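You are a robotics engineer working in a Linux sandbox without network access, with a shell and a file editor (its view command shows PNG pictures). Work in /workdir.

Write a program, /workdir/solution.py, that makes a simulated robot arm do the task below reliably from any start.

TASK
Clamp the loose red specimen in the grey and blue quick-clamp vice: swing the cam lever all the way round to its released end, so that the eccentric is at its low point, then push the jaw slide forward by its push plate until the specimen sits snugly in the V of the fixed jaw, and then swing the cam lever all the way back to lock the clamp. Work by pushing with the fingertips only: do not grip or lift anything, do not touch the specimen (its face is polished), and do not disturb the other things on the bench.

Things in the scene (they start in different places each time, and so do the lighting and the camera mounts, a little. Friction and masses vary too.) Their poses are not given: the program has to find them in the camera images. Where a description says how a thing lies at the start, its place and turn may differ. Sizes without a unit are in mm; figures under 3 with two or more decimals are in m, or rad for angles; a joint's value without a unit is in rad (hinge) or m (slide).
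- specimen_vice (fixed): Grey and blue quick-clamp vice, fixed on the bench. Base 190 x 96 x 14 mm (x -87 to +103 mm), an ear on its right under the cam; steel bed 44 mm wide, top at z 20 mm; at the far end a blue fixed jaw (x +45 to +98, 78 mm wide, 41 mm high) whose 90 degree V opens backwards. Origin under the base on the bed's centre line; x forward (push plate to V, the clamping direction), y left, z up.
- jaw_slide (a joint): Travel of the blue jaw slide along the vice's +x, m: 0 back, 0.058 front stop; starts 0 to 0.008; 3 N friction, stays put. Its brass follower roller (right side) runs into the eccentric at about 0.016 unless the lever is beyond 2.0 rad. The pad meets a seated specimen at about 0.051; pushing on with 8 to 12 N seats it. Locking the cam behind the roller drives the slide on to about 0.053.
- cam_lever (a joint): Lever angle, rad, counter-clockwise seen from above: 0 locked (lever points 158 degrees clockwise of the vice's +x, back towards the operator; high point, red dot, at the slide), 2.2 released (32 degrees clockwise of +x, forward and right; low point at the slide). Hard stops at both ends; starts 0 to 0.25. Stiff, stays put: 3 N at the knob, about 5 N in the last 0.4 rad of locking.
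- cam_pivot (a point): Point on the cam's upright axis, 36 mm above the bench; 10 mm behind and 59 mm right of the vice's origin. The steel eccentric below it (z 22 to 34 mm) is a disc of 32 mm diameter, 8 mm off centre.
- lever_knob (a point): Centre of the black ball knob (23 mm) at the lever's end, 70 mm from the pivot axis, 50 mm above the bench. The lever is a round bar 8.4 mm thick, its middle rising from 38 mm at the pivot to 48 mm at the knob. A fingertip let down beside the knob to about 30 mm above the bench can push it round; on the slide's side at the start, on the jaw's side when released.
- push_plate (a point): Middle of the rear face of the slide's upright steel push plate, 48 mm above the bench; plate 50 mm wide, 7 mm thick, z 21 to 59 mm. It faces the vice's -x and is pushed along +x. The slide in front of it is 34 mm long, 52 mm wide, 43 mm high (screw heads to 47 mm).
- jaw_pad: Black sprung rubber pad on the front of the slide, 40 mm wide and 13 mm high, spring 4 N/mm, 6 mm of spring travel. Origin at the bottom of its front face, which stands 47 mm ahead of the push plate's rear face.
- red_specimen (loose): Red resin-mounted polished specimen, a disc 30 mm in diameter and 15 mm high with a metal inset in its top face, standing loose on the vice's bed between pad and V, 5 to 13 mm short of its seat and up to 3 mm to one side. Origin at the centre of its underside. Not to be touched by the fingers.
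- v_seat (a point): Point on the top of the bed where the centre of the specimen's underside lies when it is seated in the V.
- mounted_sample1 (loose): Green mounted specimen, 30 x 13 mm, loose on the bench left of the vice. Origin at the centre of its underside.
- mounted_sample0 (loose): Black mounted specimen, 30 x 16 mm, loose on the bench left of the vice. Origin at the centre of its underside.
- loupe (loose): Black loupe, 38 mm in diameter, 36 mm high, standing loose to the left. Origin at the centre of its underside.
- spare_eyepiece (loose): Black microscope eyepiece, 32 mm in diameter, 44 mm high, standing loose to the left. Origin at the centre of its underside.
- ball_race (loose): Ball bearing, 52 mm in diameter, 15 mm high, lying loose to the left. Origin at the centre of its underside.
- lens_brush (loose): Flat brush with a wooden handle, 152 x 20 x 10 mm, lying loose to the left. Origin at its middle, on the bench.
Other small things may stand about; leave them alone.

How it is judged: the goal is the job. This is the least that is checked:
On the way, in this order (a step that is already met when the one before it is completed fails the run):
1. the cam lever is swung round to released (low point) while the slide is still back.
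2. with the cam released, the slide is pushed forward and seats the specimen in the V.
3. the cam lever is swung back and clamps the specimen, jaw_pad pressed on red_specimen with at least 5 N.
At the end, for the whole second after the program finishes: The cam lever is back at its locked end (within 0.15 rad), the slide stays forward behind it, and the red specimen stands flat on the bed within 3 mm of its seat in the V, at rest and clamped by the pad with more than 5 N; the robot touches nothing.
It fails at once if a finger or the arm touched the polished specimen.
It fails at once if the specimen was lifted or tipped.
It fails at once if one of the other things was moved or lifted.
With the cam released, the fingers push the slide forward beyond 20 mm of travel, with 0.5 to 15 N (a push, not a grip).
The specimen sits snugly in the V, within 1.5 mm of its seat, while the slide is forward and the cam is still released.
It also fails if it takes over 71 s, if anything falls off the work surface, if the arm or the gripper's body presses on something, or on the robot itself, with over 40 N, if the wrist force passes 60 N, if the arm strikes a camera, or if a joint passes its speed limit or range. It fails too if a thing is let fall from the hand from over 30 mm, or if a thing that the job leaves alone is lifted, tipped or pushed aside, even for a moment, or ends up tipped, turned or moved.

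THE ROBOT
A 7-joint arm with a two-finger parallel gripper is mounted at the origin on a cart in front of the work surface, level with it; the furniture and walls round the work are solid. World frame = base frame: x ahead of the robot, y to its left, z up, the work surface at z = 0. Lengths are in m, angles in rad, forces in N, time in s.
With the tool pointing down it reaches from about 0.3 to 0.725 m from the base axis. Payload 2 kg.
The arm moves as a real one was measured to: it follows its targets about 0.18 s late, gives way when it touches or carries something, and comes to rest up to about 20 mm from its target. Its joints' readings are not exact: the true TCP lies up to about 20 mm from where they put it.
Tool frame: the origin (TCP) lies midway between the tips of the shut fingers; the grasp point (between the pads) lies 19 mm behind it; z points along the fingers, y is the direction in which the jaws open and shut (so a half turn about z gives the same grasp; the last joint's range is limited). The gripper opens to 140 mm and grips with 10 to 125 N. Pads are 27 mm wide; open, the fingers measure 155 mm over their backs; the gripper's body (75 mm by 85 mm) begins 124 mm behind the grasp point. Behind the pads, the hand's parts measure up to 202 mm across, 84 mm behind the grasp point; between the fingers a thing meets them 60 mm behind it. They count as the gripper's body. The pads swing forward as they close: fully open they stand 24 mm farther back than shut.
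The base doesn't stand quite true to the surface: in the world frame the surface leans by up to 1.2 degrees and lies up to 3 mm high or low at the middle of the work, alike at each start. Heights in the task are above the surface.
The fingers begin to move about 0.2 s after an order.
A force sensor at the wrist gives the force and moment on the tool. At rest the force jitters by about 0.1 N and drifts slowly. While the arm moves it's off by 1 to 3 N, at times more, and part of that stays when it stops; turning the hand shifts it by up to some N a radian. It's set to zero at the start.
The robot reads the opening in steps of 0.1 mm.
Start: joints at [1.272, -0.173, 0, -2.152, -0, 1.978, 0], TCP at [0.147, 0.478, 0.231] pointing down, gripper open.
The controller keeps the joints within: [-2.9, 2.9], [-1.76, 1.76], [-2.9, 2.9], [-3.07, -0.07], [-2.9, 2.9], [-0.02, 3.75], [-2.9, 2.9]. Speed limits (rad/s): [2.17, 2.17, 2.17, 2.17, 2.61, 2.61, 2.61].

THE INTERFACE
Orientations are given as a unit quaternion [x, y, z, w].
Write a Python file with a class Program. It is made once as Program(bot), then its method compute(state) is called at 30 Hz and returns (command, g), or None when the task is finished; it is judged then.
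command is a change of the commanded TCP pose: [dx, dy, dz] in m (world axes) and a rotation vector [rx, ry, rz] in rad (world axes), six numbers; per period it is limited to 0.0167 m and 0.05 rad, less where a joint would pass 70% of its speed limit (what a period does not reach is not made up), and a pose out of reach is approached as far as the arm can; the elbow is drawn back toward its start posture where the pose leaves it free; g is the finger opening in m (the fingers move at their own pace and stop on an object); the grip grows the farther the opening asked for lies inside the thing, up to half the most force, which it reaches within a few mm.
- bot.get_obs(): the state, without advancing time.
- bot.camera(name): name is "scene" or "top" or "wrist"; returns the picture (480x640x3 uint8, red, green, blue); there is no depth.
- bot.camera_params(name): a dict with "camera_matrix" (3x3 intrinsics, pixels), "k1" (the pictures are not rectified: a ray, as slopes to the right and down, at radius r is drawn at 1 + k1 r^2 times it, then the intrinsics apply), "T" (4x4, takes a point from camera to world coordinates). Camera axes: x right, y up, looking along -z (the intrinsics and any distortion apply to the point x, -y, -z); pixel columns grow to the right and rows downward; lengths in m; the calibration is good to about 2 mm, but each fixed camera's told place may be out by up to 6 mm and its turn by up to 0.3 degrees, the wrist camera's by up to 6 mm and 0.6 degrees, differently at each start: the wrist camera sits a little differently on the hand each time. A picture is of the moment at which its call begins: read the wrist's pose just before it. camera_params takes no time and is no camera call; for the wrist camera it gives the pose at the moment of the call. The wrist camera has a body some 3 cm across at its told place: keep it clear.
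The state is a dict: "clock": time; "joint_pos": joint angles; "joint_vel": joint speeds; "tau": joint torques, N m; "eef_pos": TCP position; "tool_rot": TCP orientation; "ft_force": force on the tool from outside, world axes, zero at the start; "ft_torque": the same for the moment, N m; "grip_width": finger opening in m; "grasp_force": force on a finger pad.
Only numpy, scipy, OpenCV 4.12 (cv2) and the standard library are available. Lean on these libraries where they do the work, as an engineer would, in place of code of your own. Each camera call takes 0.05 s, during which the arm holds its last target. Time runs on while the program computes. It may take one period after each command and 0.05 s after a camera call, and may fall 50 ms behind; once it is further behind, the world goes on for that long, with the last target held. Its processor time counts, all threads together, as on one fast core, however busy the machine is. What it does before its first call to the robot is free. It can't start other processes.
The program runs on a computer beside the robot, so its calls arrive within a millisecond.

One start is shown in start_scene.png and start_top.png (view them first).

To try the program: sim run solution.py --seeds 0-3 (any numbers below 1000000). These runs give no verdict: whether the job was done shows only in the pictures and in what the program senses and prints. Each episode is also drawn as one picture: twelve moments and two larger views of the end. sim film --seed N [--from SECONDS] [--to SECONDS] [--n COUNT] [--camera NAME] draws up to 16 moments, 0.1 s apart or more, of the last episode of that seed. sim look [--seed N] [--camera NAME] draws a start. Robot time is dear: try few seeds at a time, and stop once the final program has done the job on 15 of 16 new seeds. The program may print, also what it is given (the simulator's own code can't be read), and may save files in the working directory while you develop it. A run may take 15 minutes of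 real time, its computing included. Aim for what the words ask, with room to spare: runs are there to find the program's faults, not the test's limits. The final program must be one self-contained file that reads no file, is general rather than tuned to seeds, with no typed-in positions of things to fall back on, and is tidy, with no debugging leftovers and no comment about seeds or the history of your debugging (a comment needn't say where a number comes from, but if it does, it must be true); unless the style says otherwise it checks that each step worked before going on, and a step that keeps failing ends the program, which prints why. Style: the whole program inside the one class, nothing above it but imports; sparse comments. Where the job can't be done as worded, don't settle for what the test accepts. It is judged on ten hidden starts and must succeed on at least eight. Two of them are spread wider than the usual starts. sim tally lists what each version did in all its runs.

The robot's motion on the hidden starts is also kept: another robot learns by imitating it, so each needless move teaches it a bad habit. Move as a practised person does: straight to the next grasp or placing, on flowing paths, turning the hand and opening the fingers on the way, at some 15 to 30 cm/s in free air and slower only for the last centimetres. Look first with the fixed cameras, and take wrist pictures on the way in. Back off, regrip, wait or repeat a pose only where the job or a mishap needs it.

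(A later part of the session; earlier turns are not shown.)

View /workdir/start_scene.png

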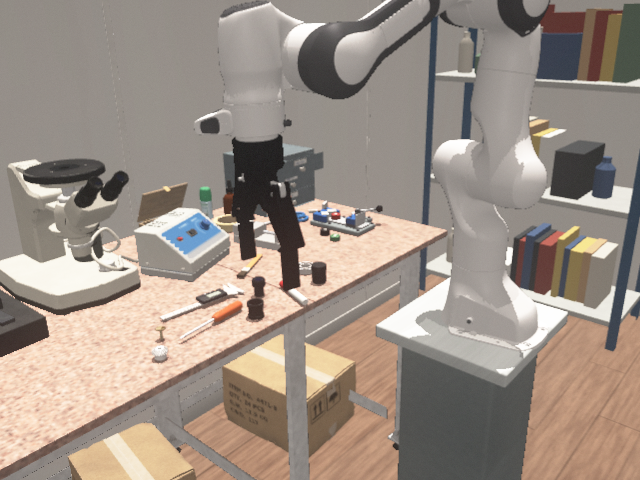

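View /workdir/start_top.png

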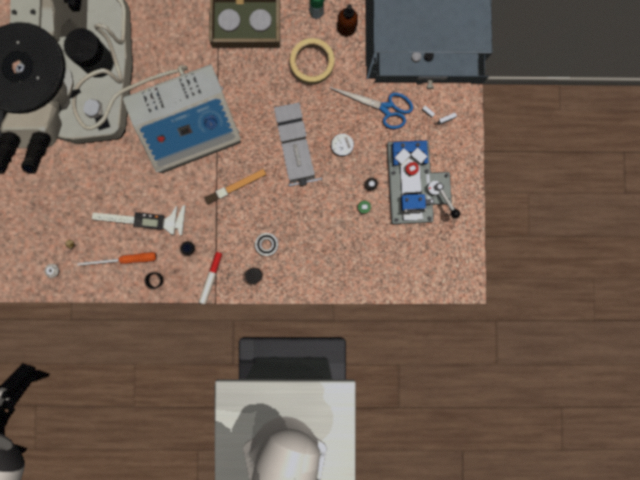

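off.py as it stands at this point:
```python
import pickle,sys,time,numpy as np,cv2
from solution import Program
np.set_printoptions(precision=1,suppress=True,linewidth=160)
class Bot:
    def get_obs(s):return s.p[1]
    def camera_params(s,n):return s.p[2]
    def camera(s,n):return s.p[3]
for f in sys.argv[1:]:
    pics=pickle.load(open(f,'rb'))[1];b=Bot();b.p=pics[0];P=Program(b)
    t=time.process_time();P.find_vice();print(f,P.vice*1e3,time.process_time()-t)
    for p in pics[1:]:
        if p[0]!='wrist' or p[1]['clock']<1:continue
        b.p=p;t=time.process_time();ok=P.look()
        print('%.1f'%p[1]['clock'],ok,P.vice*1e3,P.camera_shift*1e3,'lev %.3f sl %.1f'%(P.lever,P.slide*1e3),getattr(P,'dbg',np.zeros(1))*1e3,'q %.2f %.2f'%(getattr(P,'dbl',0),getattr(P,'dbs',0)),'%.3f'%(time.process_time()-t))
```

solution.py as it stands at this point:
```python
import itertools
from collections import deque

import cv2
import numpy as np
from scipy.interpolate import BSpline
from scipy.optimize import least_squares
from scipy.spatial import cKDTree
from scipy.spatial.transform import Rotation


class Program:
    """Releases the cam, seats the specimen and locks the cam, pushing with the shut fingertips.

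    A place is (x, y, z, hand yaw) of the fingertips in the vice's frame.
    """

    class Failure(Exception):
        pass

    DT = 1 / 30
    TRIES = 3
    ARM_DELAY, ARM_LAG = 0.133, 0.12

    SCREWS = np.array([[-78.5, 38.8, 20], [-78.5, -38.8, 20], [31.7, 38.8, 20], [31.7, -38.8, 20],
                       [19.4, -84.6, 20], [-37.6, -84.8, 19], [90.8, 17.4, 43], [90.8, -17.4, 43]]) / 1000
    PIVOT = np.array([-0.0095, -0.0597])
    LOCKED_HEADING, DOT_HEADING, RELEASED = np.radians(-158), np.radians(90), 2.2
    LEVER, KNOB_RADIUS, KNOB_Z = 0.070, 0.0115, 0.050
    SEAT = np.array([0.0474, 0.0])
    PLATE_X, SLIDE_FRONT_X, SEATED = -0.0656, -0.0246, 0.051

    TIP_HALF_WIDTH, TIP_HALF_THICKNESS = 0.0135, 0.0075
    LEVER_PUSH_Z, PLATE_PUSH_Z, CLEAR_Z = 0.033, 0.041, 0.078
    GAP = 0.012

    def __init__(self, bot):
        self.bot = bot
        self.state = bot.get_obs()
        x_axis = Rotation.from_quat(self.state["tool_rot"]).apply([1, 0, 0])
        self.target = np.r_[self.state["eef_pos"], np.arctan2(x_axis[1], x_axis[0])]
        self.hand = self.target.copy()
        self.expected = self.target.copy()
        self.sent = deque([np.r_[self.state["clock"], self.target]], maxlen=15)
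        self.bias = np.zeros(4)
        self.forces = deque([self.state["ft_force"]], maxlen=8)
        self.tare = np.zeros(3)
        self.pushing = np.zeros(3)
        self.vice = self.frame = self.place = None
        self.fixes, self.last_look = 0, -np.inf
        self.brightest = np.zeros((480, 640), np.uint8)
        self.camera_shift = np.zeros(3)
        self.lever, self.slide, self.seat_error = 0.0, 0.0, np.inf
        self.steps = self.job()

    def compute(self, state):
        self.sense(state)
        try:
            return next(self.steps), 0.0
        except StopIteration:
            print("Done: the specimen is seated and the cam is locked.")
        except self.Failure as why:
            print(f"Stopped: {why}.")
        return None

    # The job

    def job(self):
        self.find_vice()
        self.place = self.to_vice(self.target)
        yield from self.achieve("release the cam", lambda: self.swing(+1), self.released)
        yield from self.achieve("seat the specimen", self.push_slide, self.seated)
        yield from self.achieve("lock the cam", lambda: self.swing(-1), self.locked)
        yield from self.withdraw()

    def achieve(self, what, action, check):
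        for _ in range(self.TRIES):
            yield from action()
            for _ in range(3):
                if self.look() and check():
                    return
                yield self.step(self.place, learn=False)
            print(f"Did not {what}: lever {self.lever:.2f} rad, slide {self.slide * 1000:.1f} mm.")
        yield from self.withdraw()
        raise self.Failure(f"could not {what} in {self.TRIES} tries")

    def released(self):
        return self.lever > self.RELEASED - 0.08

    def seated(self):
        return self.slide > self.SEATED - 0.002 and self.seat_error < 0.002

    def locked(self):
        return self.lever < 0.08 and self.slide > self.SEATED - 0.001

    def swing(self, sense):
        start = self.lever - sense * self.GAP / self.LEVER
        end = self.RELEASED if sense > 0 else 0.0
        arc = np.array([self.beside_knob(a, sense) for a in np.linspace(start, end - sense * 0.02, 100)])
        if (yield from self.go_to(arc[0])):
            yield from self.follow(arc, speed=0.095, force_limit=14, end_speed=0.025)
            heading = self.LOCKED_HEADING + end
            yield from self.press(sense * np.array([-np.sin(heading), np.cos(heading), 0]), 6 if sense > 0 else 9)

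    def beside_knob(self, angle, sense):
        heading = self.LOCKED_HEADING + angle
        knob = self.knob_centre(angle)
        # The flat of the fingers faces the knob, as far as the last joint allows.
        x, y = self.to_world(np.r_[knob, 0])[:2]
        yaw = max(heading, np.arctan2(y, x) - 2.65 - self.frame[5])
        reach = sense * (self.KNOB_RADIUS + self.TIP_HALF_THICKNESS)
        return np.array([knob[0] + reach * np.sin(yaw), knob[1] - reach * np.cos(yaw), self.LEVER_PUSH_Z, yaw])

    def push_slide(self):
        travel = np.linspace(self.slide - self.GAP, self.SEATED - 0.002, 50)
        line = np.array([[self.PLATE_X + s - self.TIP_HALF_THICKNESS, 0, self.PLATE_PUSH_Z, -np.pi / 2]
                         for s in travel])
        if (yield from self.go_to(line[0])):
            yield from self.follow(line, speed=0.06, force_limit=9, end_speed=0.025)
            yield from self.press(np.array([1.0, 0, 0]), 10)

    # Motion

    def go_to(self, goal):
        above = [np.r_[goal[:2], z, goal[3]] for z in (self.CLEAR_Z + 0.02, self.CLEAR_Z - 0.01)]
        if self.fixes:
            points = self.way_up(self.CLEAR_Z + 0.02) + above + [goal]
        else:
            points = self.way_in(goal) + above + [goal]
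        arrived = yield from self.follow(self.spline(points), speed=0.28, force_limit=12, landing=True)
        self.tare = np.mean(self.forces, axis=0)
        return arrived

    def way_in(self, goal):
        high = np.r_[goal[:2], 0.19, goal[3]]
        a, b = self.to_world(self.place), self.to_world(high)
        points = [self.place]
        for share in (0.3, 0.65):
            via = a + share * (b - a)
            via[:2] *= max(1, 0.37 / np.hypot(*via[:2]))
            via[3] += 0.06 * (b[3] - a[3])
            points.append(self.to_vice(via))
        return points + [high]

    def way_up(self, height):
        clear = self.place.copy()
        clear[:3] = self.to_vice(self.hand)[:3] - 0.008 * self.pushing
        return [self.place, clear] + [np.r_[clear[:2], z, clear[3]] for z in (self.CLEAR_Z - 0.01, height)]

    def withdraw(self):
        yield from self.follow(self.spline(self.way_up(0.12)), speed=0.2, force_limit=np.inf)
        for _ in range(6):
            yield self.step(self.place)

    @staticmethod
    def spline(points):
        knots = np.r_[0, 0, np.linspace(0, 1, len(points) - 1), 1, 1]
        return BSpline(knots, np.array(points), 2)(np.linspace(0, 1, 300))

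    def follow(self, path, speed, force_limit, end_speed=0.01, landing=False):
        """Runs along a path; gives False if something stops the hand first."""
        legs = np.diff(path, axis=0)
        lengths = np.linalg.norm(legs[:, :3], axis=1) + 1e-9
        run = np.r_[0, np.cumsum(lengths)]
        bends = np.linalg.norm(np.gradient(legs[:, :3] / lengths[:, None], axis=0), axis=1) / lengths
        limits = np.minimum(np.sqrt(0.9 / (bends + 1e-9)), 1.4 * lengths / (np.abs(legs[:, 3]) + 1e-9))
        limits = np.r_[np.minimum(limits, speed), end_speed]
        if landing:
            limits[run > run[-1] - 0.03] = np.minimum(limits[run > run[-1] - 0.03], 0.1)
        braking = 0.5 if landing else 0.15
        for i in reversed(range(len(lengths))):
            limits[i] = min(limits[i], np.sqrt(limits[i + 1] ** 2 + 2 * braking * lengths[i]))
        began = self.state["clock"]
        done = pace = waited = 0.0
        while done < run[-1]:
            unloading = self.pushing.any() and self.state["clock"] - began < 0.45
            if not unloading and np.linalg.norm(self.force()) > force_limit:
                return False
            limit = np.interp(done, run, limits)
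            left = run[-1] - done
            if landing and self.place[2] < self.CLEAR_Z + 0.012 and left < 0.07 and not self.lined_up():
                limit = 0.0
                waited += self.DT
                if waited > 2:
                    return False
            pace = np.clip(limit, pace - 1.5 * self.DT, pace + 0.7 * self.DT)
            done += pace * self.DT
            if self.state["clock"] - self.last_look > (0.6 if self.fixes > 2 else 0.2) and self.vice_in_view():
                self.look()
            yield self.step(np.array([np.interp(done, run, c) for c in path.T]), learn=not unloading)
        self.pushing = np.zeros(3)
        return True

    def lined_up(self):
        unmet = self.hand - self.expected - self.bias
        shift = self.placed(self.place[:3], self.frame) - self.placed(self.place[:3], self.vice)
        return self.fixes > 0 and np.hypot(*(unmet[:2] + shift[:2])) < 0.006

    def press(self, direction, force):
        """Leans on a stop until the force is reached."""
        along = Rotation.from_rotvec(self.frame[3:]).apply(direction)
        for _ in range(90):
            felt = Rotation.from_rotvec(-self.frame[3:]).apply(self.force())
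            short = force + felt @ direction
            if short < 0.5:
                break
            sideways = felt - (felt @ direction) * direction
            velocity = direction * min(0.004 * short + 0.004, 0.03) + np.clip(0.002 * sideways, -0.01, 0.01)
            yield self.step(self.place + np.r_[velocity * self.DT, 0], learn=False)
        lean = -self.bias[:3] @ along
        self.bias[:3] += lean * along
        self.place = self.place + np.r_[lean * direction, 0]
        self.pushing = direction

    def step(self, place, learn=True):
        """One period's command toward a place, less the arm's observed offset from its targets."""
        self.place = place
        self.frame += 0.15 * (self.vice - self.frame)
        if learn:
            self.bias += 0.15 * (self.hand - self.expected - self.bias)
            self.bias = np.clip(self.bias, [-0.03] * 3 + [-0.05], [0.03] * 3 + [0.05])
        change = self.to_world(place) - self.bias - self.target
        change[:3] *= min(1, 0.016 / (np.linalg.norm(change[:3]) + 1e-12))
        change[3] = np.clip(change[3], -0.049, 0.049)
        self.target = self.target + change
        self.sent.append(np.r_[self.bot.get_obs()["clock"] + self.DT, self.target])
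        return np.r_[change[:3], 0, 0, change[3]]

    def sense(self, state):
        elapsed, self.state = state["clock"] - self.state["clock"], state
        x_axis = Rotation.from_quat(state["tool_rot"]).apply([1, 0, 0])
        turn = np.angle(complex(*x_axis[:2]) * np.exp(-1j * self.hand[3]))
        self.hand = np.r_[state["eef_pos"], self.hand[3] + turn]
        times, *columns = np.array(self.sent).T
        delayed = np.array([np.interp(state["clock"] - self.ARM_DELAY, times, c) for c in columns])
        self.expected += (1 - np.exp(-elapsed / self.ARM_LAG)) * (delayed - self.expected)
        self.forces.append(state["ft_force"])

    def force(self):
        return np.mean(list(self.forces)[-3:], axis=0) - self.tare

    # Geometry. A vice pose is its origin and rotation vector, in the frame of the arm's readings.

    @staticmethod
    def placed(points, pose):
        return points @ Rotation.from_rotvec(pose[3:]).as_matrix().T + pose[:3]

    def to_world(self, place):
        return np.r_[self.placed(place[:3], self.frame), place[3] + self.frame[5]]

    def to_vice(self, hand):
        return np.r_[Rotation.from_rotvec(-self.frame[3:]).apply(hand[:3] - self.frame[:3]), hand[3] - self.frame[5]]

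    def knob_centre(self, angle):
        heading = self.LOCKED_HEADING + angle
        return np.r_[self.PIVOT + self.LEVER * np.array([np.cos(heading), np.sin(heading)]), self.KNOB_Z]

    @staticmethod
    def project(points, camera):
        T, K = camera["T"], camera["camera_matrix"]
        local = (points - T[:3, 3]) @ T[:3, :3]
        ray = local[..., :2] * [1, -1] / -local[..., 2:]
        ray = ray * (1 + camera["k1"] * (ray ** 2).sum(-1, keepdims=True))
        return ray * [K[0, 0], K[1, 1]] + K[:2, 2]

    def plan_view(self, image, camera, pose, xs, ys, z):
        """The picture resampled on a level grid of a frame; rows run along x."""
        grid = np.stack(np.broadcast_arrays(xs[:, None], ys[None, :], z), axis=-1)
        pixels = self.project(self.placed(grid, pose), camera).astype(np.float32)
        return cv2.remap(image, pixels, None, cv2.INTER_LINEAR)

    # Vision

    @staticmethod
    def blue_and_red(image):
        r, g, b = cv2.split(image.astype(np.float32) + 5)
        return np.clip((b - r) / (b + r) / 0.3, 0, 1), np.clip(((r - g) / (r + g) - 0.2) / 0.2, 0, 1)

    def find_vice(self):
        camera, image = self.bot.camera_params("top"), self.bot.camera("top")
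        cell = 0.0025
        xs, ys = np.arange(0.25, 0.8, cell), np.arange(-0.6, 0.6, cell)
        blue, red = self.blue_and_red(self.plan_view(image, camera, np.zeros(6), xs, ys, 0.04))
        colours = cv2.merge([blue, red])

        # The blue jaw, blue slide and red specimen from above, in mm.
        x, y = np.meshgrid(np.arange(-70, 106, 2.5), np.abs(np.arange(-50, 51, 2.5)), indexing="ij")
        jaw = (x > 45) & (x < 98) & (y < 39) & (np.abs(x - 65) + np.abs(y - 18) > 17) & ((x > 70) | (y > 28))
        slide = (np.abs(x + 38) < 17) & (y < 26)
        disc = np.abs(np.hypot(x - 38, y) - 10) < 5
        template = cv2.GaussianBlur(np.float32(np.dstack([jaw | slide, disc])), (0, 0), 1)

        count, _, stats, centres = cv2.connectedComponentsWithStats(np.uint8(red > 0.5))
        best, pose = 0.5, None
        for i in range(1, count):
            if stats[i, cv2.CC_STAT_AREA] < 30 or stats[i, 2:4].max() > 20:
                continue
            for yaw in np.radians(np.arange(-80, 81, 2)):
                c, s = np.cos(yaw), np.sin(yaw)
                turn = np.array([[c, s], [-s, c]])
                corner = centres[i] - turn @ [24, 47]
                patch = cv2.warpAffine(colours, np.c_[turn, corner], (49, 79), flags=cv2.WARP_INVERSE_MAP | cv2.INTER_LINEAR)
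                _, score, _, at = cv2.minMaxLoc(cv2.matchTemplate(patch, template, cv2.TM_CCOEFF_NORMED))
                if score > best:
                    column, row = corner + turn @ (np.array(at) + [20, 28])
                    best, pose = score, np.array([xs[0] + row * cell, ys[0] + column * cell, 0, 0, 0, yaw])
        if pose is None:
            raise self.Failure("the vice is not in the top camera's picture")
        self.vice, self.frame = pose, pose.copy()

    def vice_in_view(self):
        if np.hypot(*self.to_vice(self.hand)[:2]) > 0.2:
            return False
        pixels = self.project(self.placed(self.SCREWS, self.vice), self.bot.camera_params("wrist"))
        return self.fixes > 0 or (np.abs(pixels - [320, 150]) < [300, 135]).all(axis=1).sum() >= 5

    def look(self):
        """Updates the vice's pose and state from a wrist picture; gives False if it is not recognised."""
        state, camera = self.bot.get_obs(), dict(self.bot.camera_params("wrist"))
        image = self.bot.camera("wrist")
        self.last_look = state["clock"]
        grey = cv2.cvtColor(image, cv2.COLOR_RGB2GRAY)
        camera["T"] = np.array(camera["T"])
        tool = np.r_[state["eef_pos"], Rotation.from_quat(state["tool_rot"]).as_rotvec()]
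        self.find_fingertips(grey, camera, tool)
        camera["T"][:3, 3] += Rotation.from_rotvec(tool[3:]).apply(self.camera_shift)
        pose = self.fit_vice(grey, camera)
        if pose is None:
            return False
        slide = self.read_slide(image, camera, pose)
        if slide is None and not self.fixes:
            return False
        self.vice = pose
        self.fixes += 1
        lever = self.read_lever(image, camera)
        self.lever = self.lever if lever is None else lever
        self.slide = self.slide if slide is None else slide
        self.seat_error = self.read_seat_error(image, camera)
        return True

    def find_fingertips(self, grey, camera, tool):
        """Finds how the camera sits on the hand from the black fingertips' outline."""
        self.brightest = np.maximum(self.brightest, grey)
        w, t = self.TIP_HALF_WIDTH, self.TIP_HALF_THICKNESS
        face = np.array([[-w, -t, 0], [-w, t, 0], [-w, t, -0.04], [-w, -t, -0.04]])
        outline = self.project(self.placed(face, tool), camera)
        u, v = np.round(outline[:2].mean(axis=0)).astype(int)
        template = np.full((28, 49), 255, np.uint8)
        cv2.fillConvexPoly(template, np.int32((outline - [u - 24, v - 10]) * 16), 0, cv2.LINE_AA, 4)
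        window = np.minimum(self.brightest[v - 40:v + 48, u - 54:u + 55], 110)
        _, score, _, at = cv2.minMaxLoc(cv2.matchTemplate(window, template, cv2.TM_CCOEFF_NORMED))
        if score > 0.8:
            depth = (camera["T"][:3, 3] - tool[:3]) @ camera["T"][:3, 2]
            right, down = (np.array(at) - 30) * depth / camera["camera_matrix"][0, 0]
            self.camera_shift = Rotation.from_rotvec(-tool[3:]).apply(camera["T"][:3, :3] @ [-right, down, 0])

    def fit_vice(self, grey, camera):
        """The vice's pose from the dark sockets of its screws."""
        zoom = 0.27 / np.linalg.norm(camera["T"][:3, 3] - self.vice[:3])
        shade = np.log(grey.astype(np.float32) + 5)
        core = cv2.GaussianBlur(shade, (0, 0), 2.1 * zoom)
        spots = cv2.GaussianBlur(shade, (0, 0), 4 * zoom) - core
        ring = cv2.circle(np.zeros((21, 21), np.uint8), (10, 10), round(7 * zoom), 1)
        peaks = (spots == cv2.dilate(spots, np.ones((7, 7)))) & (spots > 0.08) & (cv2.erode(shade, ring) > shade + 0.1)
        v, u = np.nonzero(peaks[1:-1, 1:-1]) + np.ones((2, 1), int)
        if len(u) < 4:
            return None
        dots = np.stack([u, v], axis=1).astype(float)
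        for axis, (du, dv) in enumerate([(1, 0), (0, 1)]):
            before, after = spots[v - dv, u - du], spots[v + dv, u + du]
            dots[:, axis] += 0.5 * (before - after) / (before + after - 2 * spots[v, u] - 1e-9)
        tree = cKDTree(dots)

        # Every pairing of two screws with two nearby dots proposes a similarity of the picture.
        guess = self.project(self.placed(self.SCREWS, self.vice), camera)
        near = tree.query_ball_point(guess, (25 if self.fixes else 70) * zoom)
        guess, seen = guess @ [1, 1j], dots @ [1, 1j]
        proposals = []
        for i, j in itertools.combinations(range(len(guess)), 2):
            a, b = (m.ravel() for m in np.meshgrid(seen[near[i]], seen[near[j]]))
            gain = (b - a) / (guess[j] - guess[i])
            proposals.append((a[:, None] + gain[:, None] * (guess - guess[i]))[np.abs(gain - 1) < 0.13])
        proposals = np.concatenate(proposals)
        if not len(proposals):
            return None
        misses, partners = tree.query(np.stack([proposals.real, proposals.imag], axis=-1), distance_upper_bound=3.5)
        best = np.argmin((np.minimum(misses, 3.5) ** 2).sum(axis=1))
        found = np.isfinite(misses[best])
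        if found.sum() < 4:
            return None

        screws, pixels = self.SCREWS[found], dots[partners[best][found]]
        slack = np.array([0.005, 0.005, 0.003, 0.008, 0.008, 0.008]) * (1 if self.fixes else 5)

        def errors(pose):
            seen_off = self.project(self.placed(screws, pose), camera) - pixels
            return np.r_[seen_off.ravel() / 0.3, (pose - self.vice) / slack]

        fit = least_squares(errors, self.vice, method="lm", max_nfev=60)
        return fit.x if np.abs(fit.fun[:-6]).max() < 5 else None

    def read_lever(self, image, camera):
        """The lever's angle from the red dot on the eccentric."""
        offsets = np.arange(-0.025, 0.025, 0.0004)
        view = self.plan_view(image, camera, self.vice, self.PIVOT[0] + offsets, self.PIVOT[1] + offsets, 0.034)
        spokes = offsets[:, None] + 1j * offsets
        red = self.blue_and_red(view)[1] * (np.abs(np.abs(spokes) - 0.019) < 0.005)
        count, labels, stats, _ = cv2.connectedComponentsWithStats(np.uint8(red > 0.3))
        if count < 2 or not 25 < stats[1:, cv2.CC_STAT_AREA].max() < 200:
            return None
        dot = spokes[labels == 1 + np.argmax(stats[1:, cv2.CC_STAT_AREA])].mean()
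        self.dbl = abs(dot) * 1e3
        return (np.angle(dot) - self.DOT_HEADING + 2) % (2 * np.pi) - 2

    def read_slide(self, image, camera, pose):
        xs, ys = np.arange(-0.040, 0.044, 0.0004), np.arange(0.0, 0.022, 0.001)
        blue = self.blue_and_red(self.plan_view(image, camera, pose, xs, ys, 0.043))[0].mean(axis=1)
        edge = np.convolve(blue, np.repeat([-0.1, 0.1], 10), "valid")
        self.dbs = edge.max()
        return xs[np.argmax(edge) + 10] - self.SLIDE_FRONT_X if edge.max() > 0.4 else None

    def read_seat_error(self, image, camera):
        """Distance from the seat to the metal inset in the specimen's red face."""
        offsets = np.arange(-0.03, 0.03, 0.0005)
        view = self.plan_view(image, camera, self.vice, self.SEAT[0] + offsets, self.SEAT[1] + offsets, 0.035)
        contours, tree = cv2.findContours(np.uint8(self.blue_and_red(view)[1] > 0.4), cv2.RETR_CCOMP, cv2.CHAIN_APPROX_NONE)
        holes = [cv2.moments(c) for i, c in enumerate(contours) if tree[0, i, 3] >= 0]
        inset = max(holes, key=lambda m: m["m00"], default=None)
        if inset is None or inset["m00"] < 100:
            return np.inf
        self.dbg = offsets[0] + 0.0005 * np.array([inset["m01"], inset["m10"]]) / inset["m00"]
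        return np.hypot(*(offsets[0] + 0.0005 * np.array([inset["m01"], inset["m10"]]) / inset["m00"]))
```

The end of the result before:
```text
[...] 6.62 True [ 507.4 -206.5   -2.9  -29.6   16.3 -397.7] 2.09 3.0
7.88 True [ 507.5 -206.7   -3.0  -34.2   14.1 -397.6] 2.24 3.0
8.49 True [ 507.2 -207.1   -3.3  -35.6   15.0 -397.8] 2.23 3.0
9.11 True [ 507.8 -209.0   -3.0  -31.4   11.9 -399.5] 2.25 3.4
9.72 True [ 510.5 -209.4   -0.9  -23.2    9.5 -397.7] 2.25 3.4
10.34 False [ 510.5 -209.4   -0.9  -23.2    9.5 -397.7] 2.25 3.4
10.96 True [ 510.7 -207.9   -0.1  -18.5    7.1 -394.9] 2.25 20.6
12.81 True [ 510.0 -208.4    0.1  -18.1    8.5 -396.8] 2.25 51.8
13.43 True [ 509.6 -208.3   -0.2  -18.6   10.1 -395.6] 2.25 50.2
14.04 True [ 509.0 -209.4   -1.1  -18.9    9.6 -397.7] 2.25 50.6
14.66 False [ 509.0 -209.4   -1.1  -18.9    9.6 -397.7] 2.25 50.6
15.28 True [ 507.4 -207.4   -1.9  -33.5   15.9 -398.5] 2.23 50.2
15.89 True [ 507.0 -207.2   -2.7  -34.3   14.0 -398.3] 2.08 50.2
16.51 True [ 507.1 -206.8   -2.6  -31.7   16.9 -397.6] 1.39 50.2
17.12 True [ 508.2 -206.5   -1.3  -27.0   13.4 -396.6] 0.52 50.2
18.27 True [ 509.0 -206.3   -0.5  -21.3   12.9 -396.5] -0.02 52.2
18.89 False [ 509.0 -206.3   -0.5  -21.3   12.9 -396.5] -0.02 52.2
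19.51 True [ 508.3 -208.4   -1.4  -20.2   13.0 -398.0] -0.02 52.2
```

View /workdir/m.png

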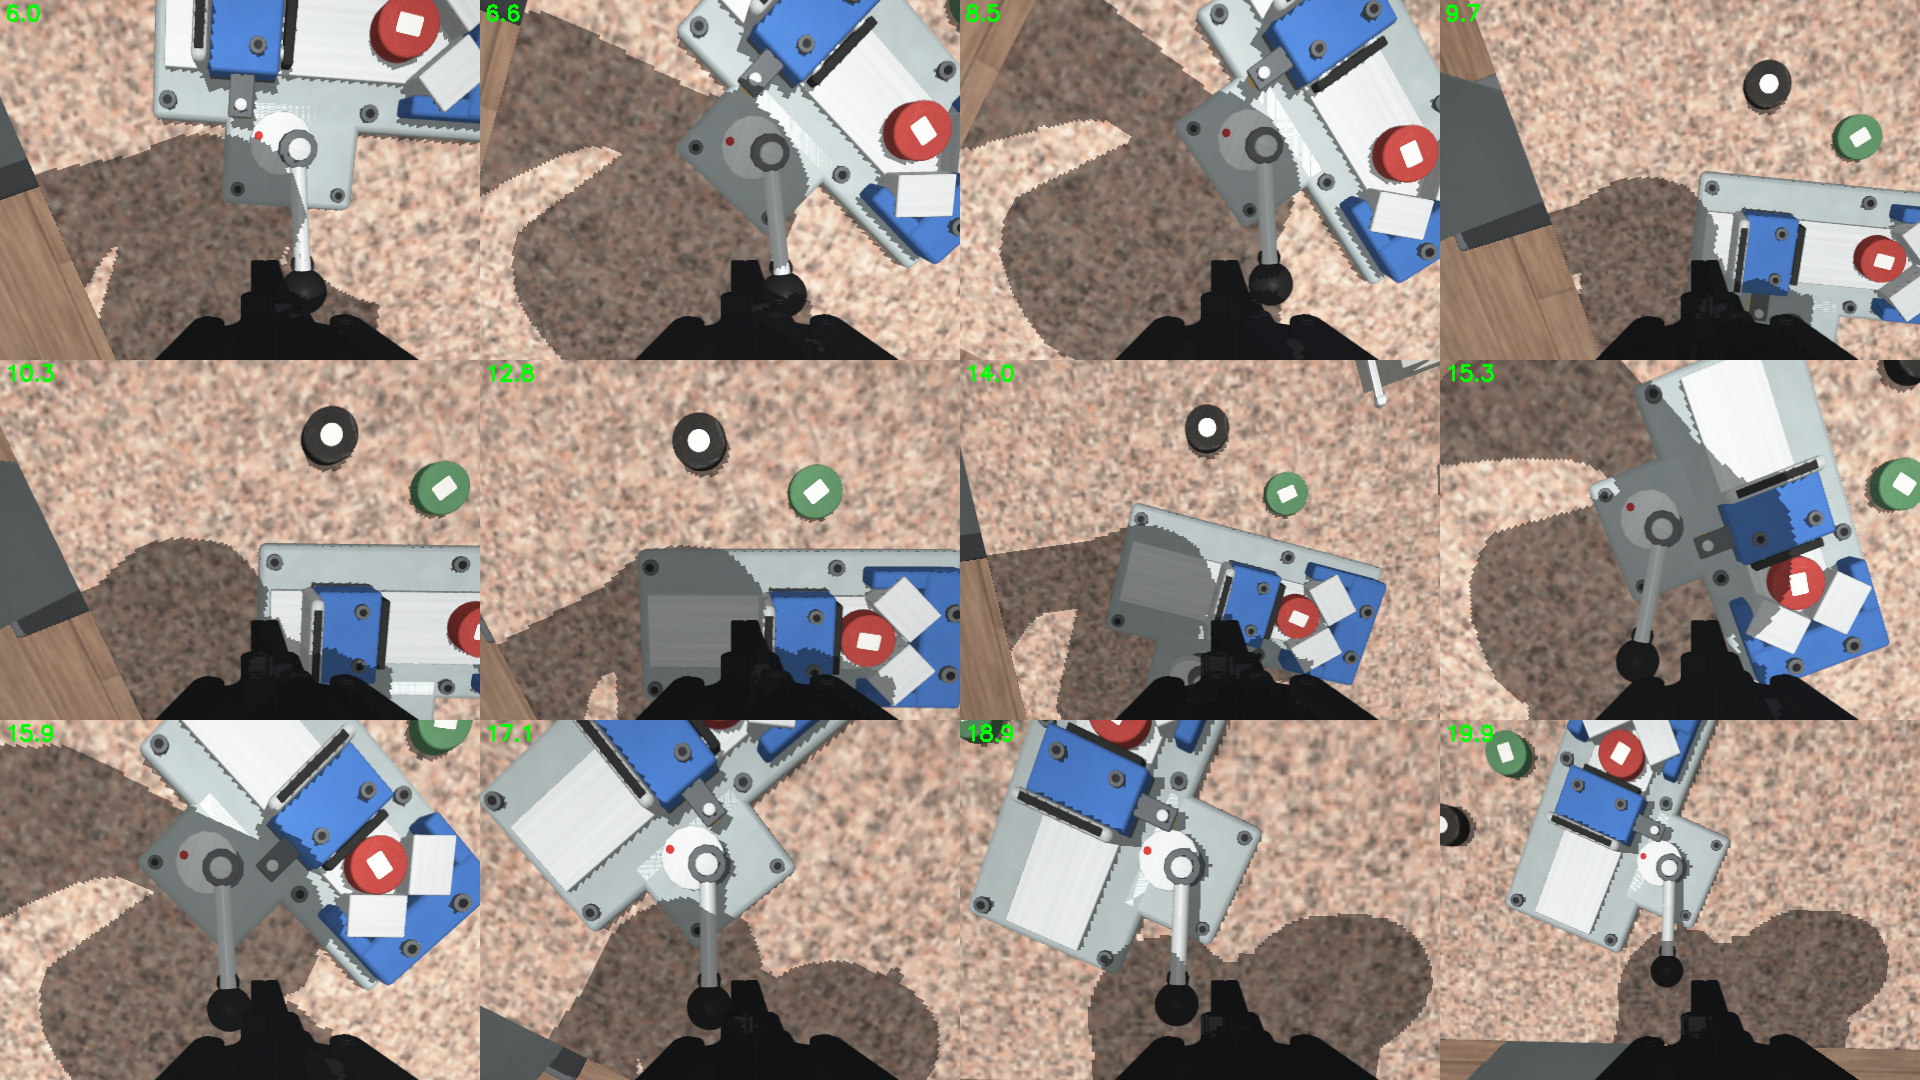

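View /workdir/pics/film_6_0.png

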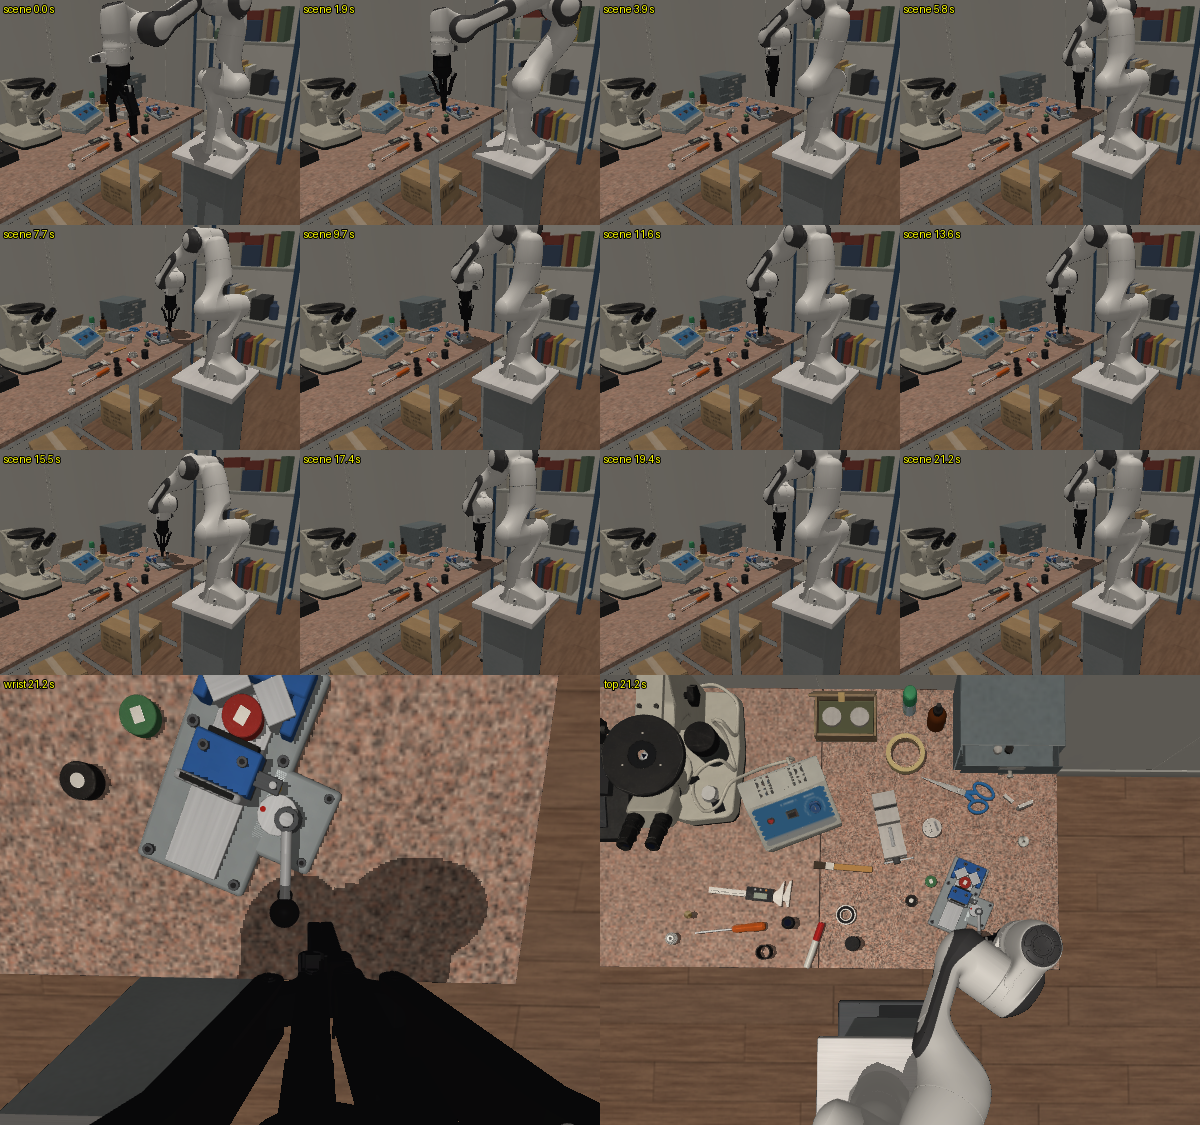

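```bash
cd /workdir; cat > cal.py <<'E'
import pickle,numpy as np,cv2,sys
from scipy.optimize import least_squares as LS
G=[];F=[]
exec(open('solution.py').read().replace("        self.dbl =","        G.append(dot+complex(*self.PIVOT))\n        self.dbl =").replace("        return fit.x if","        F.append((found*1,np.abs(fit.fun[:-6]).reshape(-1,2).max(1)))\n        return fit.x if"))
import io,contextlib
with contextlib.redirect_stdout(io.StringIO()): exec(open('off.py').read().replace('from solution import Program',''))
np.set_printoptions(precision=2,suppress=True)
G=np.array(G)*1e3
r=LS(lambda p:abs(G-p[0]-1j*p[1])-p[2],[-10,-60,20],loss='soft_l1',f_scale=.2).x;print(r)
print(np.degrees(np.angle(G-r[0]-1j*r[1]))%360, abs(G-r[0]-1j*r[1]))
for f in F:
    if f[1].max()>2.5: print(f)
E
python3 cal.py d/r_3*.pk;  python3 off.py d/r_3*.pk | grep -B1 False
```

```text
[ -9.14 -60.23  20.35]
[ 98.85  98.66  98.92  99.28  99.72 114.59 160.03 200.56 215.83 216.7  216.82 218.81 217.44 216.96 198.68 161.38 119.25  89.3   89.63  89.7   89.56  95.57
  95.92  96.65  97.5  115.42 164.51 208.1  216.32 216.23 216.98 216.27 207.39 168.42 119.81  89.94  90.06  89.92] [19.34 19.81 20.11 20.57 20.59 20.43 20.21 20.3  20.5  20.26 20.18 20.53 20.07 19.93 20.43 20.65 20.25 20.52 20.55 20.59 20.58 19.37 19.53 19.9  20.29 20.34
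 20.35 20.37 20.36 20.29 20.29 20.58 20.55 20.45 20.32 20.34 20.47 20.49]
(array([1, 1, 1, 1, 1, 1, 0, 0]), array([0.76, 0.71, 0.21, 0.86, 0.66, 2.95]))
(array([1, 1, 1, 1, 1, 1, 0, 0]), array([0.79, 1.5 , 0.53, 1.06, 1.35, 4.26]))
(array([1, 1, 1, 1, 1, 1, 1, 1]), array([0.73, 1.41, 0.6 , 1.71, 4.99, 0.88, 0.2 , 1.11]))
(array([0, 1, 1, 1, 1, 1, 1, 1]), array([0.53, 2.61, 1.74, 4.68, 1.34, 1.45, 1.59]))
(array([1, 1, 0, 1, 1, 1, 0, 0]), array([0.76, 2.06, 0.84, 2.03, 4.56]))
(array([1, 1, 1, 1, 1, 1, 1, 1]), array([0.67, 0.92, 0.55, 0.29, 1.04, 3.02, 0.23, 1.07]))
(array([1, 1, 1, 1, 1, 1, 0, 0]), array([1.13, 1.95, 0.56, 1.4 , 1.98, 6.96]))
(array([1, 1, 1, 1, 1, 1, 1, 1]), array([0.62, 1.44, 0.44, 1.25, 5.74, 1.17, 0.8 , 1.14]))
(array([0, 1, 1, 1, 1, 1, 1, 1]), array([3.34, 0.34, 0.21, 4.56, 4.64, 0.5 , 1.19]))
9.3 True [ 461.5 -259.2   -1.   -24.7   14.   114.7] [-4.9 -6.1  1.1] lev 2.245 sl 3.8 [-10.3  -0.8] q 20.23 0.91 0.017
9.9 False [ 461.5 -259.2   -1.   -24.7   14.   114.7] [-4.9 -6.1  1.1] lev 2.245 sl 3.8 [-10.3  -0.8] q 20.23 0.91 0.009
--
3.5 True [ 510.1 -210.3   -2.1  -10.1    6.2 -401.6] [-5.4  0.   1.2] lev 0.101 sl 3.4 [-6.5  2.2] q 19.33 0.91 0.014
4.2 False [ 510.1 -210.3   -2.1  -10.1    6.2 -401.6] [-5.4  0.   1.2] lev 0.101 sl 3.4 [-6.5  2.2] q 19.33 0.91 0.011
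--
9.7 True [ 510.5 -209.4   -0.9  -23.2    9.5 -397.7] [-5.4 -0.6  1.2] lev 2.248 sl 3.4 [-6.  2.] q 20.33 0.96 0.014
10.3 False [ 510.5 -209.4   -0.9  -23.2    9.5 -397.7] [-5.4 -0.6  1.2] lev 2.248 sl 3.4 [-6.  2.] q 20.33 0.96 0.008
--
14.0 True [ 509.  -209.4   -1.1  -18.9    9.6 -397.7] [-5.4 -0.6  1.2] lev 2.248 sl 50.6 [ 0.2 -0.4] q 20.33 0.94 0.013
14.7 False [ 509.  -209.4   -1.1  -18.9    9.6 -397.7] [-5.4 -0.6  1.2] lev 2.248 sl 50.6 [ 0.2 -0.4] q 20.33 0.94 0.009
--
18.3 True [ 509.  -206.3   -0.5  -21.3   12.9 -396.5] [-5.4 -0.6  1.2] lev -0.019 sl 52.2 [0.  0.4] q 19.81 0.82 0.014
18.9 False [ 509.  -206.3   -0.5  -21.3   12.9 -396.5] [-5.4 -0.6  1.2] lev -0.019 sl 52.2 [0.  0.4] q 19.81 0.82 0.008
```

```bash
cd /workdir; python3 - <<'E'
s=open('solution.py').read()
def rep(a,b):
    global s
    assert s.count(a)==1,(a,s.count(a)); s=s.replace(a,b)
rep("[-0.0095, -0.0597]","[-0.0091, -0.0602]")
rep("-0.0656, -0.0246, 0.051","-0.068, -0.0255, 0.051")
rep("    LEVER, KNOB_RADIUS, KNOB_Z = 0.070, 0.0115, 0.050\n","    SWING_RADIUS, KNOB_RADIUS = 0.067, 0.0115\n")
rep("start = self.lever - sense * self.GAP / self.LEVER","start = np.clip(self.lever, 0, self.RELEASED) - sense * self.GAP / self.SWING_RADIUS")
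rep("        knob = self.knob_centre(angle)\n","        knob = self.PIVOT + self.SWING_RADIUS * np.array([np.cos(heading), np.sin(heading)])\n")
rep("np.r_[knob, 0])[:2]","np.r_[knob, 0, 0])[:2]")
rep("- 2.65 -","- 2.7 -")
a=s.index("    def knob_centre");b=s.index("    @staticmethod\n    def project");s=s[:a]+s[b:]
rep("0.008 * self.pushing","0.015 * self.pushing")
rep("        braking = 0.5 if landing else 0.15\n","")
rep("2 * braking * lengths[i]","4 * speed * lengths[i]")
rep("min(0.004 * short + 0.004, 0.03)","min(0.006 * short + 0.006, 0.035)")
rep("""        self.tare = np.mean(self.forces, axis=0)
""","""        if arrived:
            self.tare = np.mean(self.forces, axis=0)
""")
rep("""                return False
            limit = ""","""                felt = self.felt()
                self.note_contact(-felt / np.linalg.norm(felt))
                return False
            if self.place[2] > self.CLEAR_Z + 0.012:
                self.tare = self.tare + 0.05 * self.force()
            limit = """)
rep("""        along = Rotation.from_rotvec(self.frame[3:]).apply(direction)
        for _ in range(90):
            felt = Rotation.from_rotvec(-self.frame[3:]).apply(self.force())
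""","""        for _ in range(90):
            felt = self.felt()
""")
rep("""        lean = -self.bias""","""        self.note_contact(direction)

    def note_contact(self, direction):
        \"\"\"Moves the give of the arm from the bias into the place, so that the next path unloads it.\"\"\"
        along = Rotation.from_rotvec(self.frame[3:]).apply(direction)
        lean = -self.bias""")
rep("""    # Geometry.""","""    def felt(self):
        return Rotation.from_rotvec(-self.frame[3:]).apply(self.force())

    # Geometry.""")
rep("""            if self.state["clock"] - self.last_look > (0.6 if self.fixes > 2 else 0.2) and self.vice_in_view():
""","""            pause = look_every if self.fixes > 1 else 0.2
            if self.state["clock"] - self.last_look > pause and self.vice_in_view():
""")
rep("end_speed=0.01, landing=False","end_speed=0.01, look_every=1.0, landing=False")
rep("force_limit=12, landing=True","force_limit=12, look_every=0.75,\n                                         landing=True")
rep("force_limit=np.inf)","force_limit=np.inf, look_every=np.inf)")
rep("""        fit = least_squares(errors, self.vice, method="lm", max_nfev=60)
        return fit.x if np.abs(fit.fun[:-6]).max() < 5 else None
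""","""        while len(screws) >= 4:
            fit = least_squares(errors, self.vice, method="lm", max_nfev=60)
            misfit = np.linalg.norm(fit.fun[:-6].reshape(-1, 2), axis=1)
            if misfit.max() < 3:
                return fit.x
            screws, pixels = (np.delete(a, np.argmax(misfit), axis=0) for a in (screws, pixels))
        return None
""")
rep("        if found.sum() < 4:\n            return None\n","")
rep("self.seat_error < 0.002","self.seat_error < 0.0015")
rep("self.SEATED - 0.002 and","self.SEATED - 0.001 and")
rep("self.lever < 0.08 and self.slide > self.SEATED - 0.001","self.lever < 0.08 and self.slide > self.SEATED")
open('solution.py','w').write(s)
E
python3 off.py d/r_3*.pk | cut -c1-130; cat solution.py wrap.txt > dev.py; sim run dev.py --seeds 2-5
```

```text
d/r_34803.pk [ 451.4 -236.8    0.     0.     0.   139.6] 0.13835815799999995
3.0 True [ 463.5 -263.2   -0.4  -12.6    9.9  110.1] [-4.9 -6.1  1.1] lev 0.156 sl 4.3 [-10.7  -1.3] q 19.34 0.90 0.016
3.2 True [ 462.1 -263.1   -1.5  -15.    10.   111. ] [-4.9 -6.1  1.1] lev 0.152 sl 4.3 [-10.8  -1. ] q 19.74 0.91 0.014
3.5 True [ 460.7 -262.6   -2.6  -16.8   12.6  110.8] [-4.9 -6.1  1.1] lev 0.157 sl 4.3 [-10.9  -0.6] q 20.09 0.92 0.013
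4.1 True [ 459.4 -259.5   -2.1  -20.3   15.4  114.7] [-4.9 -6.1  1.1] lev 0.164 sl 5.1 [-11.1  -0.2] q 20.56 0.89 0.013
4.7 True [ 460.  -257.6   -1.2  -20.9   14.1  116.1] [-4.9 -6.1  1.1] lev 0.158 sl 5.1 [-10.9  -0.2] q 20.38 0.89 0.016
5.3 True [ 459.7 -257.2   -1.9  -24.1   13.9  116.4] [-4.9 -6.1  1.1] lev 0.429 sl 4.3 [-10.9  -0.2] q 20.35 0.92 0.016
5.9 True [ 458.8 -256.5   -2.8  -28.1   13.5  115.5] [-4.9 -6.1  1.1] lev 1.226 sl 4.7 [-10.5  -0.1] q 20.23 0.42 0.014
6.5 True [ 458.3 -256.2   -3.   -28.3   13.7  113.7] [-4.9 -6.1  1.1] lev 1.931 sl 4.3 [-10.6   0.1] q 20.34 0.78 0.015
7.5 True [ 458.1 -256.    -2.6  -27.8   16.8  114.9] [-4.9 -6.1  1.1] lev 2.197 sl 4.3 [-10.7   0.2] q 20.46 0.91 0.015
8.1 True [ 457.9 -256.7   -3.1  -32.1   13.3  112.8] [-4.9 -6.1  1.1] lev 2.209 sl 4.3 [-10.5   0.1] q 20.31 0.92 0.013
8.7 True [ 458.6 -258.9   -2.5  -30.6   13.9  112.6] [-4.9 -6.1  1.1] lev 2.213 sl 4.3 [-10.6  -0.3] q 20.24 0.80 0.013
9.3 True [ 461.5 -259.2   -1.   -24.7   14.   114.7] [-4.9 -6.1  1.1] lev 2.213 sl 4.7 [-10.3  -0.8] q 20.24 0.91 0.014
9.9 False [ 461.5 -259.2   -1.   -24.7   14.   114.7] [-4.9 -6.1  1.1] lev 2.213 sl 4.7 [-10.3  -0.8] q 20.24 0.91 0.008
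10.5 True [ 461.9 -257.7    0.1  -20.9   13.8  116.5] [-4.9 -6.1  1.1] lev 2.213 sl 21.1 [-10.4  -1. ] q 20.24 0.95 0.015
11.9 True [ 461.6 -258.     0.2  -22.3   13.8  116.5] [-4.9 -6.1  1.1] lev 2.213 sl 51.9 [ 0.2 -0.4] q 20.24 0.90 0.014
12.5 True [ 461.1 -258.    -0.1  -23.1   15.1  116. ] [-4.9 -6.1  1.1] lev 2.245 sl 51.1 [ 0.3 -0.3] q 20.56 0.95 0.014
13.1 True [ 460.8 -259.3   -1.   -21.8   12.3  114.2] [-4.9 -6.1  1.1] lev 2.245 sl 51.1 [ 0.1 -0.3] q 20.56 0.94 0.015
13.7 True [ 459.1 -258.6   -2.3  -27.8    6.7  112.6] [-4.9 -6.1  1.1] lev 2.211 sl 51.1 [0.1 0.2] q 20.51 0.90 0.019
14.4 True [ 458.4 -257.1   -1.4  -22.4    7.7  114.5] [-4.9 -6.1  1.1] lev 2.207 sl 51.1 [0.2 0.4] q 20.41 0.90 0.016
15.0 True [ 458.  -257.    -2.2  -27.2   13.   114.3] [-4.9 -6.1  1.1] lev 1.894 sl 51.1 [0.1 0.5] q 20.54 0.92 0.016
15.6 True [ 457.6 -256.8   -2.8  -31.2   19.9  115.1] [-4.9 -6.1  1.1] lev 1.250 sl 51.1 [0.1 0.5] q 20.72 0.25 0.018
16.2 True [ 458.3 -256.6   -2.3  -28.5   17.2  116.2] [-4.9 -6.1  1.1] lev 0.522 sl 51.1 [0.1 0.5] q 20.68 0.18 0.017
17.5 True [ 459.1 -256.4   -1.9  -27.5   14.5  116.4] [-4.9 -6.1  1.1] lev -0.003 sl 52.7 [0.1 0.5] q 20.42 0.70 0.015
18.1 True [ 459.1 -257.4   -2.   -27.3   12.6  115.5] [-4.9 -6.1  1.1] lev -0.003 sl 53.1 [0.1 0.5] q 20.49 0.95 0.017
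18.8 True [ 458.1 -259.1   -3.3  -26.6   15.5  112.9] [-4.9 -6.1  1.1] lev -0.004 sl 53.1 [0.  0.3] q 20.53 0.94 0.016
19.2 True [ 458.  -259.5   -3.7  -26.    15.1  112.9] [-4.9 -6.1  1.1] lev -0.004 sl 53.1 [0.1 0.3] q 20.54 0.93 0.015
d/r_35118.pk [ 507.8 -194.4    0.     0.     0.  -384. ] 0.13909937800000005
3.1 True [ 511.9 -211.2   -1.3   -8.5   10.1 -401.8] [-5.4  0.   1.2] lev 0.101 sl 4.3 [-5.9  1.7] q 19.33 0.92 0.015
3.3 True [ 511.  -210.9   -1.6   -9.8    9.3 -401.9] [-5.4  0.   1.2] lev 0.118 sl 4.3 [-6.4  2. ] q 19.68 0.93 0.016
3.5 True [ 510.1 -210.3   -2.1  -11.1    8.6 -402. ] [-5.4  0.   1.2] lev 0.122 sl 4.3 [-6.5  2.2] q 19.87 0.92 0.016
4.2 True [ 509.6 -207.6   -0.7  -11.1    8.7 -398.1] [-5.4  0.   1.2] lev 0.138 sl 4.7 [-6.7  2.6] q 20.23 0.92 0.018
4.8 True [ 509.7 -206.3    0.3  -11.     6.9 -396.2] [-5.4  0.   1.2] lev 0.132 sl 5.1 [-6.7  2.6] q 20.24 0.91 0.017
5.4 True [ 509.4 -206.5   -0.5  -13.3    7.4 -396.9] [-5.4  0.   1.2] lev 0.447 sl 3.9 [-6.7  2.6] q 20.36 0.92 0.016
6.0 True [ 508.1 -206.3   -2.1  -19.7   15.3 -396. ] [-5.4  0.   1.2] lev 1.302 sl 3.9 [-6.5  3. ] q 20.31 0.31 0.017
6.6 True [ 507.4 -206.5   -2.9  -29.7   16.4 -397.7] [-5.4  0.   1.2] lev 2.063 sl 3.9 [-6.5  3.1] q 20.43 0.92 0.018
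7.9 True [ 507.5 -206.7   -3.   -34.2   14.1 -397.6] [-5.4  0.   1.2] lev 2.202 sl 3.9 [-6.5  3.2] q 20.41 0.93 0.017
8.5 True [ 507.2 -207.1   -3.3  -35.6   15.  -397.8] [-5.4  0.   1.2] lev 2.204 sl 3.9 [-6.4  3.2] q 20.41 0.93 0.016
9.1 True [ 507.8 -209.    -3.   -31.4   11.9 -399.5] [-5.4 -0.6  1.2] lev 2.219 sl 4.3 [-6.4  2.8] q 20.35 0.90 0.015
9.7 True [ 510.5 -209.4   -0.9  -23.2    9.5 -397.7] [-5.4 -0.6  1.2] lev 2.219 sl 4.3 [-6.  2.] q 20.35 0.96 0.014
10.3 False [ 510.5 -209.4   -0.9  -23.2    9.5 -397.7] [-5.4 -0.6  1.2] lev 2.219 sl 4.3 [-6.  2.] q 20.35 0.96 0.008
11.0 True [ 510.7 -207.9   -0.1  -18.5    7.1 -394.9] [-5.4 -0.6  1.2] lev 2.219 sl 21.5 [-6.1  1.9] q 20.35 0.96 0.016
12.8 True [ 510.  -208.4    0.1  -18.1    8.5 -396.8] [-5.4 -0.6  1.2] lev 2.219 sl 52.7 [ 0.3 -0.7] q 20.35 0.95 0.017
13.4 True [ 509.6 -208.3   -0.2  -18.6   10.1 -395.6] [-5.4 -0.6  1.2] lev 2.219 sl 51.1 [ 0.3 -0.6] q 20.35 0.95 0.016
14.0 True [ 509.  -209.4   -1.1  -18.9    9.6 -397.7] [-5.4 -0.6  1.2] lev 2.219 sl 51.5 [ 0.2 -0.4] q 20.35 0.94 0.015
14.7 True [ 507.9 -208.9   -2.6  -25.9    9.6 -398.7] [-5.4 -0.6  1.2] lev 2.209 sl 51.1 [0.2 0.1] q 20.56 0.94 0.018
15.3 True [ 507.6 -207.2   -2.3  -35.9   13.1 -401.3] [-5.4 -0.6  1.2] lev 2.226 sl 51.1 [0.1 0.2] q 20.63 0.94 0.020
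15.9 True [ 507.  -207.2   -2.8  -35.1   12.9 -398.5] [-5.4 -0.6  1.2] lev 2.051 sl 51.1 [0.1 0.4] q 20.59 0.92 0.016
16.5 True [ 507.1 -206.8   -2.6  -32.    16.6 -397.7] [-5.4 -0.6  1.2] lev 1.373 sl 51.1 [0.  0.4] q 20.49 0.39 0.016
17.1 True [ 508.2 -206.5   -1.3  -27.    13.1 -396.6] [-5.4 -0.6  1.2] lev 0.522 sl 51.1 [0.  0.4] q 20.30 0.15 0.016
18.3 True [ 509.  -206.3   -0.6  -20.6   11.6 -396.7] [-5.4 -0.6  1.2] lev -0.001 sl 53.1 [0.  0.4] q 20.35 0.82 0.017
18.9 False [ 509.  -206.3   -0.6  -20.6   11.6 -396.7] [-5.4 -0.6  1.2] lev -0.001 sl 53.1 [0.  0.4] q 20.35 0.82 0.009
19.5 True [ 508.3 -208.4   -1.4  -19.8   12.3 -398.1] [-5.4 -0.6  1.2] lev 0.005 sl 53.1 [-0.1  0.2] q 20.49 0.93 0.018
19.9 True [ 508.2 -208.5   -1.5  -18.1   11.8 -398.2] [-5.4 -0.6  1.2] lev -0.001 sl 53.1 [-0.   0.2] q 20.46 0.93 0.018
seed 2: ran (18.92 s, 0.07 s of it while the program computed)
  peaks (forces smoothed over 0.04 s; joint_speed as a share of its limit): {'wrist_N': 10.2, 'joint_speed': 0.6}
  printed:
    press 6.5-7.1 [-4.  -3.8  1.6] [  39.6 -113.1   33.7]
        release the cam lever 2.21 slide 4.7 [-8.3  1.9] 8.5
    press 10.4-11.4 [-8.9  3.4  3.6] [-23.3   0.6  42.5]
        seat the specimen lever 2.21 slide 52.3 [ 0.2 -0.6] 0.6
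    press 15.8-16.3 [-1.3 -8.7 -0.7] [ -67.3 -103.6   32.9]
        lock the cam lever -0.00 slide 53.1 [0.1 0.3] inf
    Done: the specimen is seated and the cam is locked.
    d/r_21663.pk vice [ 524.8 -247.3   -3.6  -24.3    5.2 -362.5] shift [-5.9 -0.5  1.3] looks 15 bad 1
seed 3: ran (22.14 s, 0.09 s of it while the program computed)
  peaks (forces smoothed over 0.04 s; joint_speed as a share of its limit): {'wrist_N': 11.12, 'joint_speed': 0.54}
  printed:
    press 7.0-7.6 [-1.9 -5.4  0.9] [  40.9 -113.4   33.2]
        release the cam lever 2.20 slide 3.1 [-7.7  1.8] 7.9
    press 10.9-11.8 [-9.5 -0.5  2.6] [-21.    0.9  41.5]
    Did not seat the specimen: lever 2.20 rad, slide 3.5 mm.
    press 15.2-16.2 [-9.5 -1.7  2.6] [-22.3  -1.8  40.3]
    Did not seat the specimen: lever 2.20 rad, slide 51.5 mm.
    press 18.2-19.3 [-9.5 -1.2  3.3] [-22.4  -0.3  44.5]
    Did not seat the specimen: lever 2.20 rad, slide 51.5 mm.
    Stopped: could not seat the specimen in 3 tries.
    d/r_36807.pk vice [ 487.  -235.7    0.6  -15.6    2.7   51.6] shift [-2.7 -1.7  0.6] looks 33 bad 25
seed 4: ran (19.95 s, 0.08 s of it while the program computed)
  peaks (forces smoothed over 0.04 s; joint_speed as a share of its limit): {'wrist_N': 10.95, 'joint_speed': 0.54}
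  printed:
    press 6.7-7.8 [-6.1 -2.5  4. ] [  39.9 -111.9   32. ]
        release the cam lever 2.20 slide 5.5 [-7.  -1.5] 7.1
    press 11.3-12.2 [-9.5  0.2  3.1] [-23.2  -0.2  42.6]
        seat the specimen lever 2.20 slide 51.9 [-0.  -0.4] 0.4
    press 16.6-17.3 [ 2.  -8.4 -0.2] [ -69.3 -104.1   34.4]
        lock the cam lever -0.01 slide 52.3 [0.2 0.4] inf
    Done: the specimen is seated and the cam is locked.
    d/r_36923.pk vice [ 542.1 -307.6   -6.7  -32.9    7.1  -21.1] shift [ 0.5 -1.7 -0.1] looks 16 bad 2
seed 5: ran (23.81 s, 0.09 s of it while the program computed)
  peaks (forces smoothed over 0.04 s; joint_speed as a share of its limit): {'wrist_N': 11.0, 'joint_speed': 0.6}
  printed:
    press 6.5-7.1 [-4.4 -3.6  1.6] [  38.4 -111.7   31.6]
        release the cam lever 2.18 slide 1.5 [-12.7   0.1] 12.7
    press 10.5-11.5 [-9.1  2.6  3.1] [-23.1   0.6  42.6]
        seat the specimen lever 2.21 slide 52.3 [ 0.  -0.4] 0.4
    press 15.8-16.3 [-0.9 -8.9 -1.1] [ -68.4 -104.    32.3]
    Did not lock the cam: lever 1.28 rad, slide 50.7 mm.
    press 20.3-21.1 [ 0.2 -8.6 -0.7] [ -64.2 -101.6   34. ]
        lock the cam lever -0.00 slide 52.7 [-0.   0.3] inf
    Done: the specimen is seated and the cam is locked.
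    d/r_11956.pk vice [ 547.6 -176.9   -2.7  -32.2    2.1 -255.3] shift [ 2.7 -0.  -0.6] looks 23 bad 5
seed 2 drawn, picture: /workdir/pics/film_10_2.png
seed 3 drawn, picture: /workdir/pics/film_10_3.png
seed 4 drawn, picture: /workdir/pics/film_10_4.png
seed 5 drawn, picture: /workdir/pics/film_10_5.png
4 run
```

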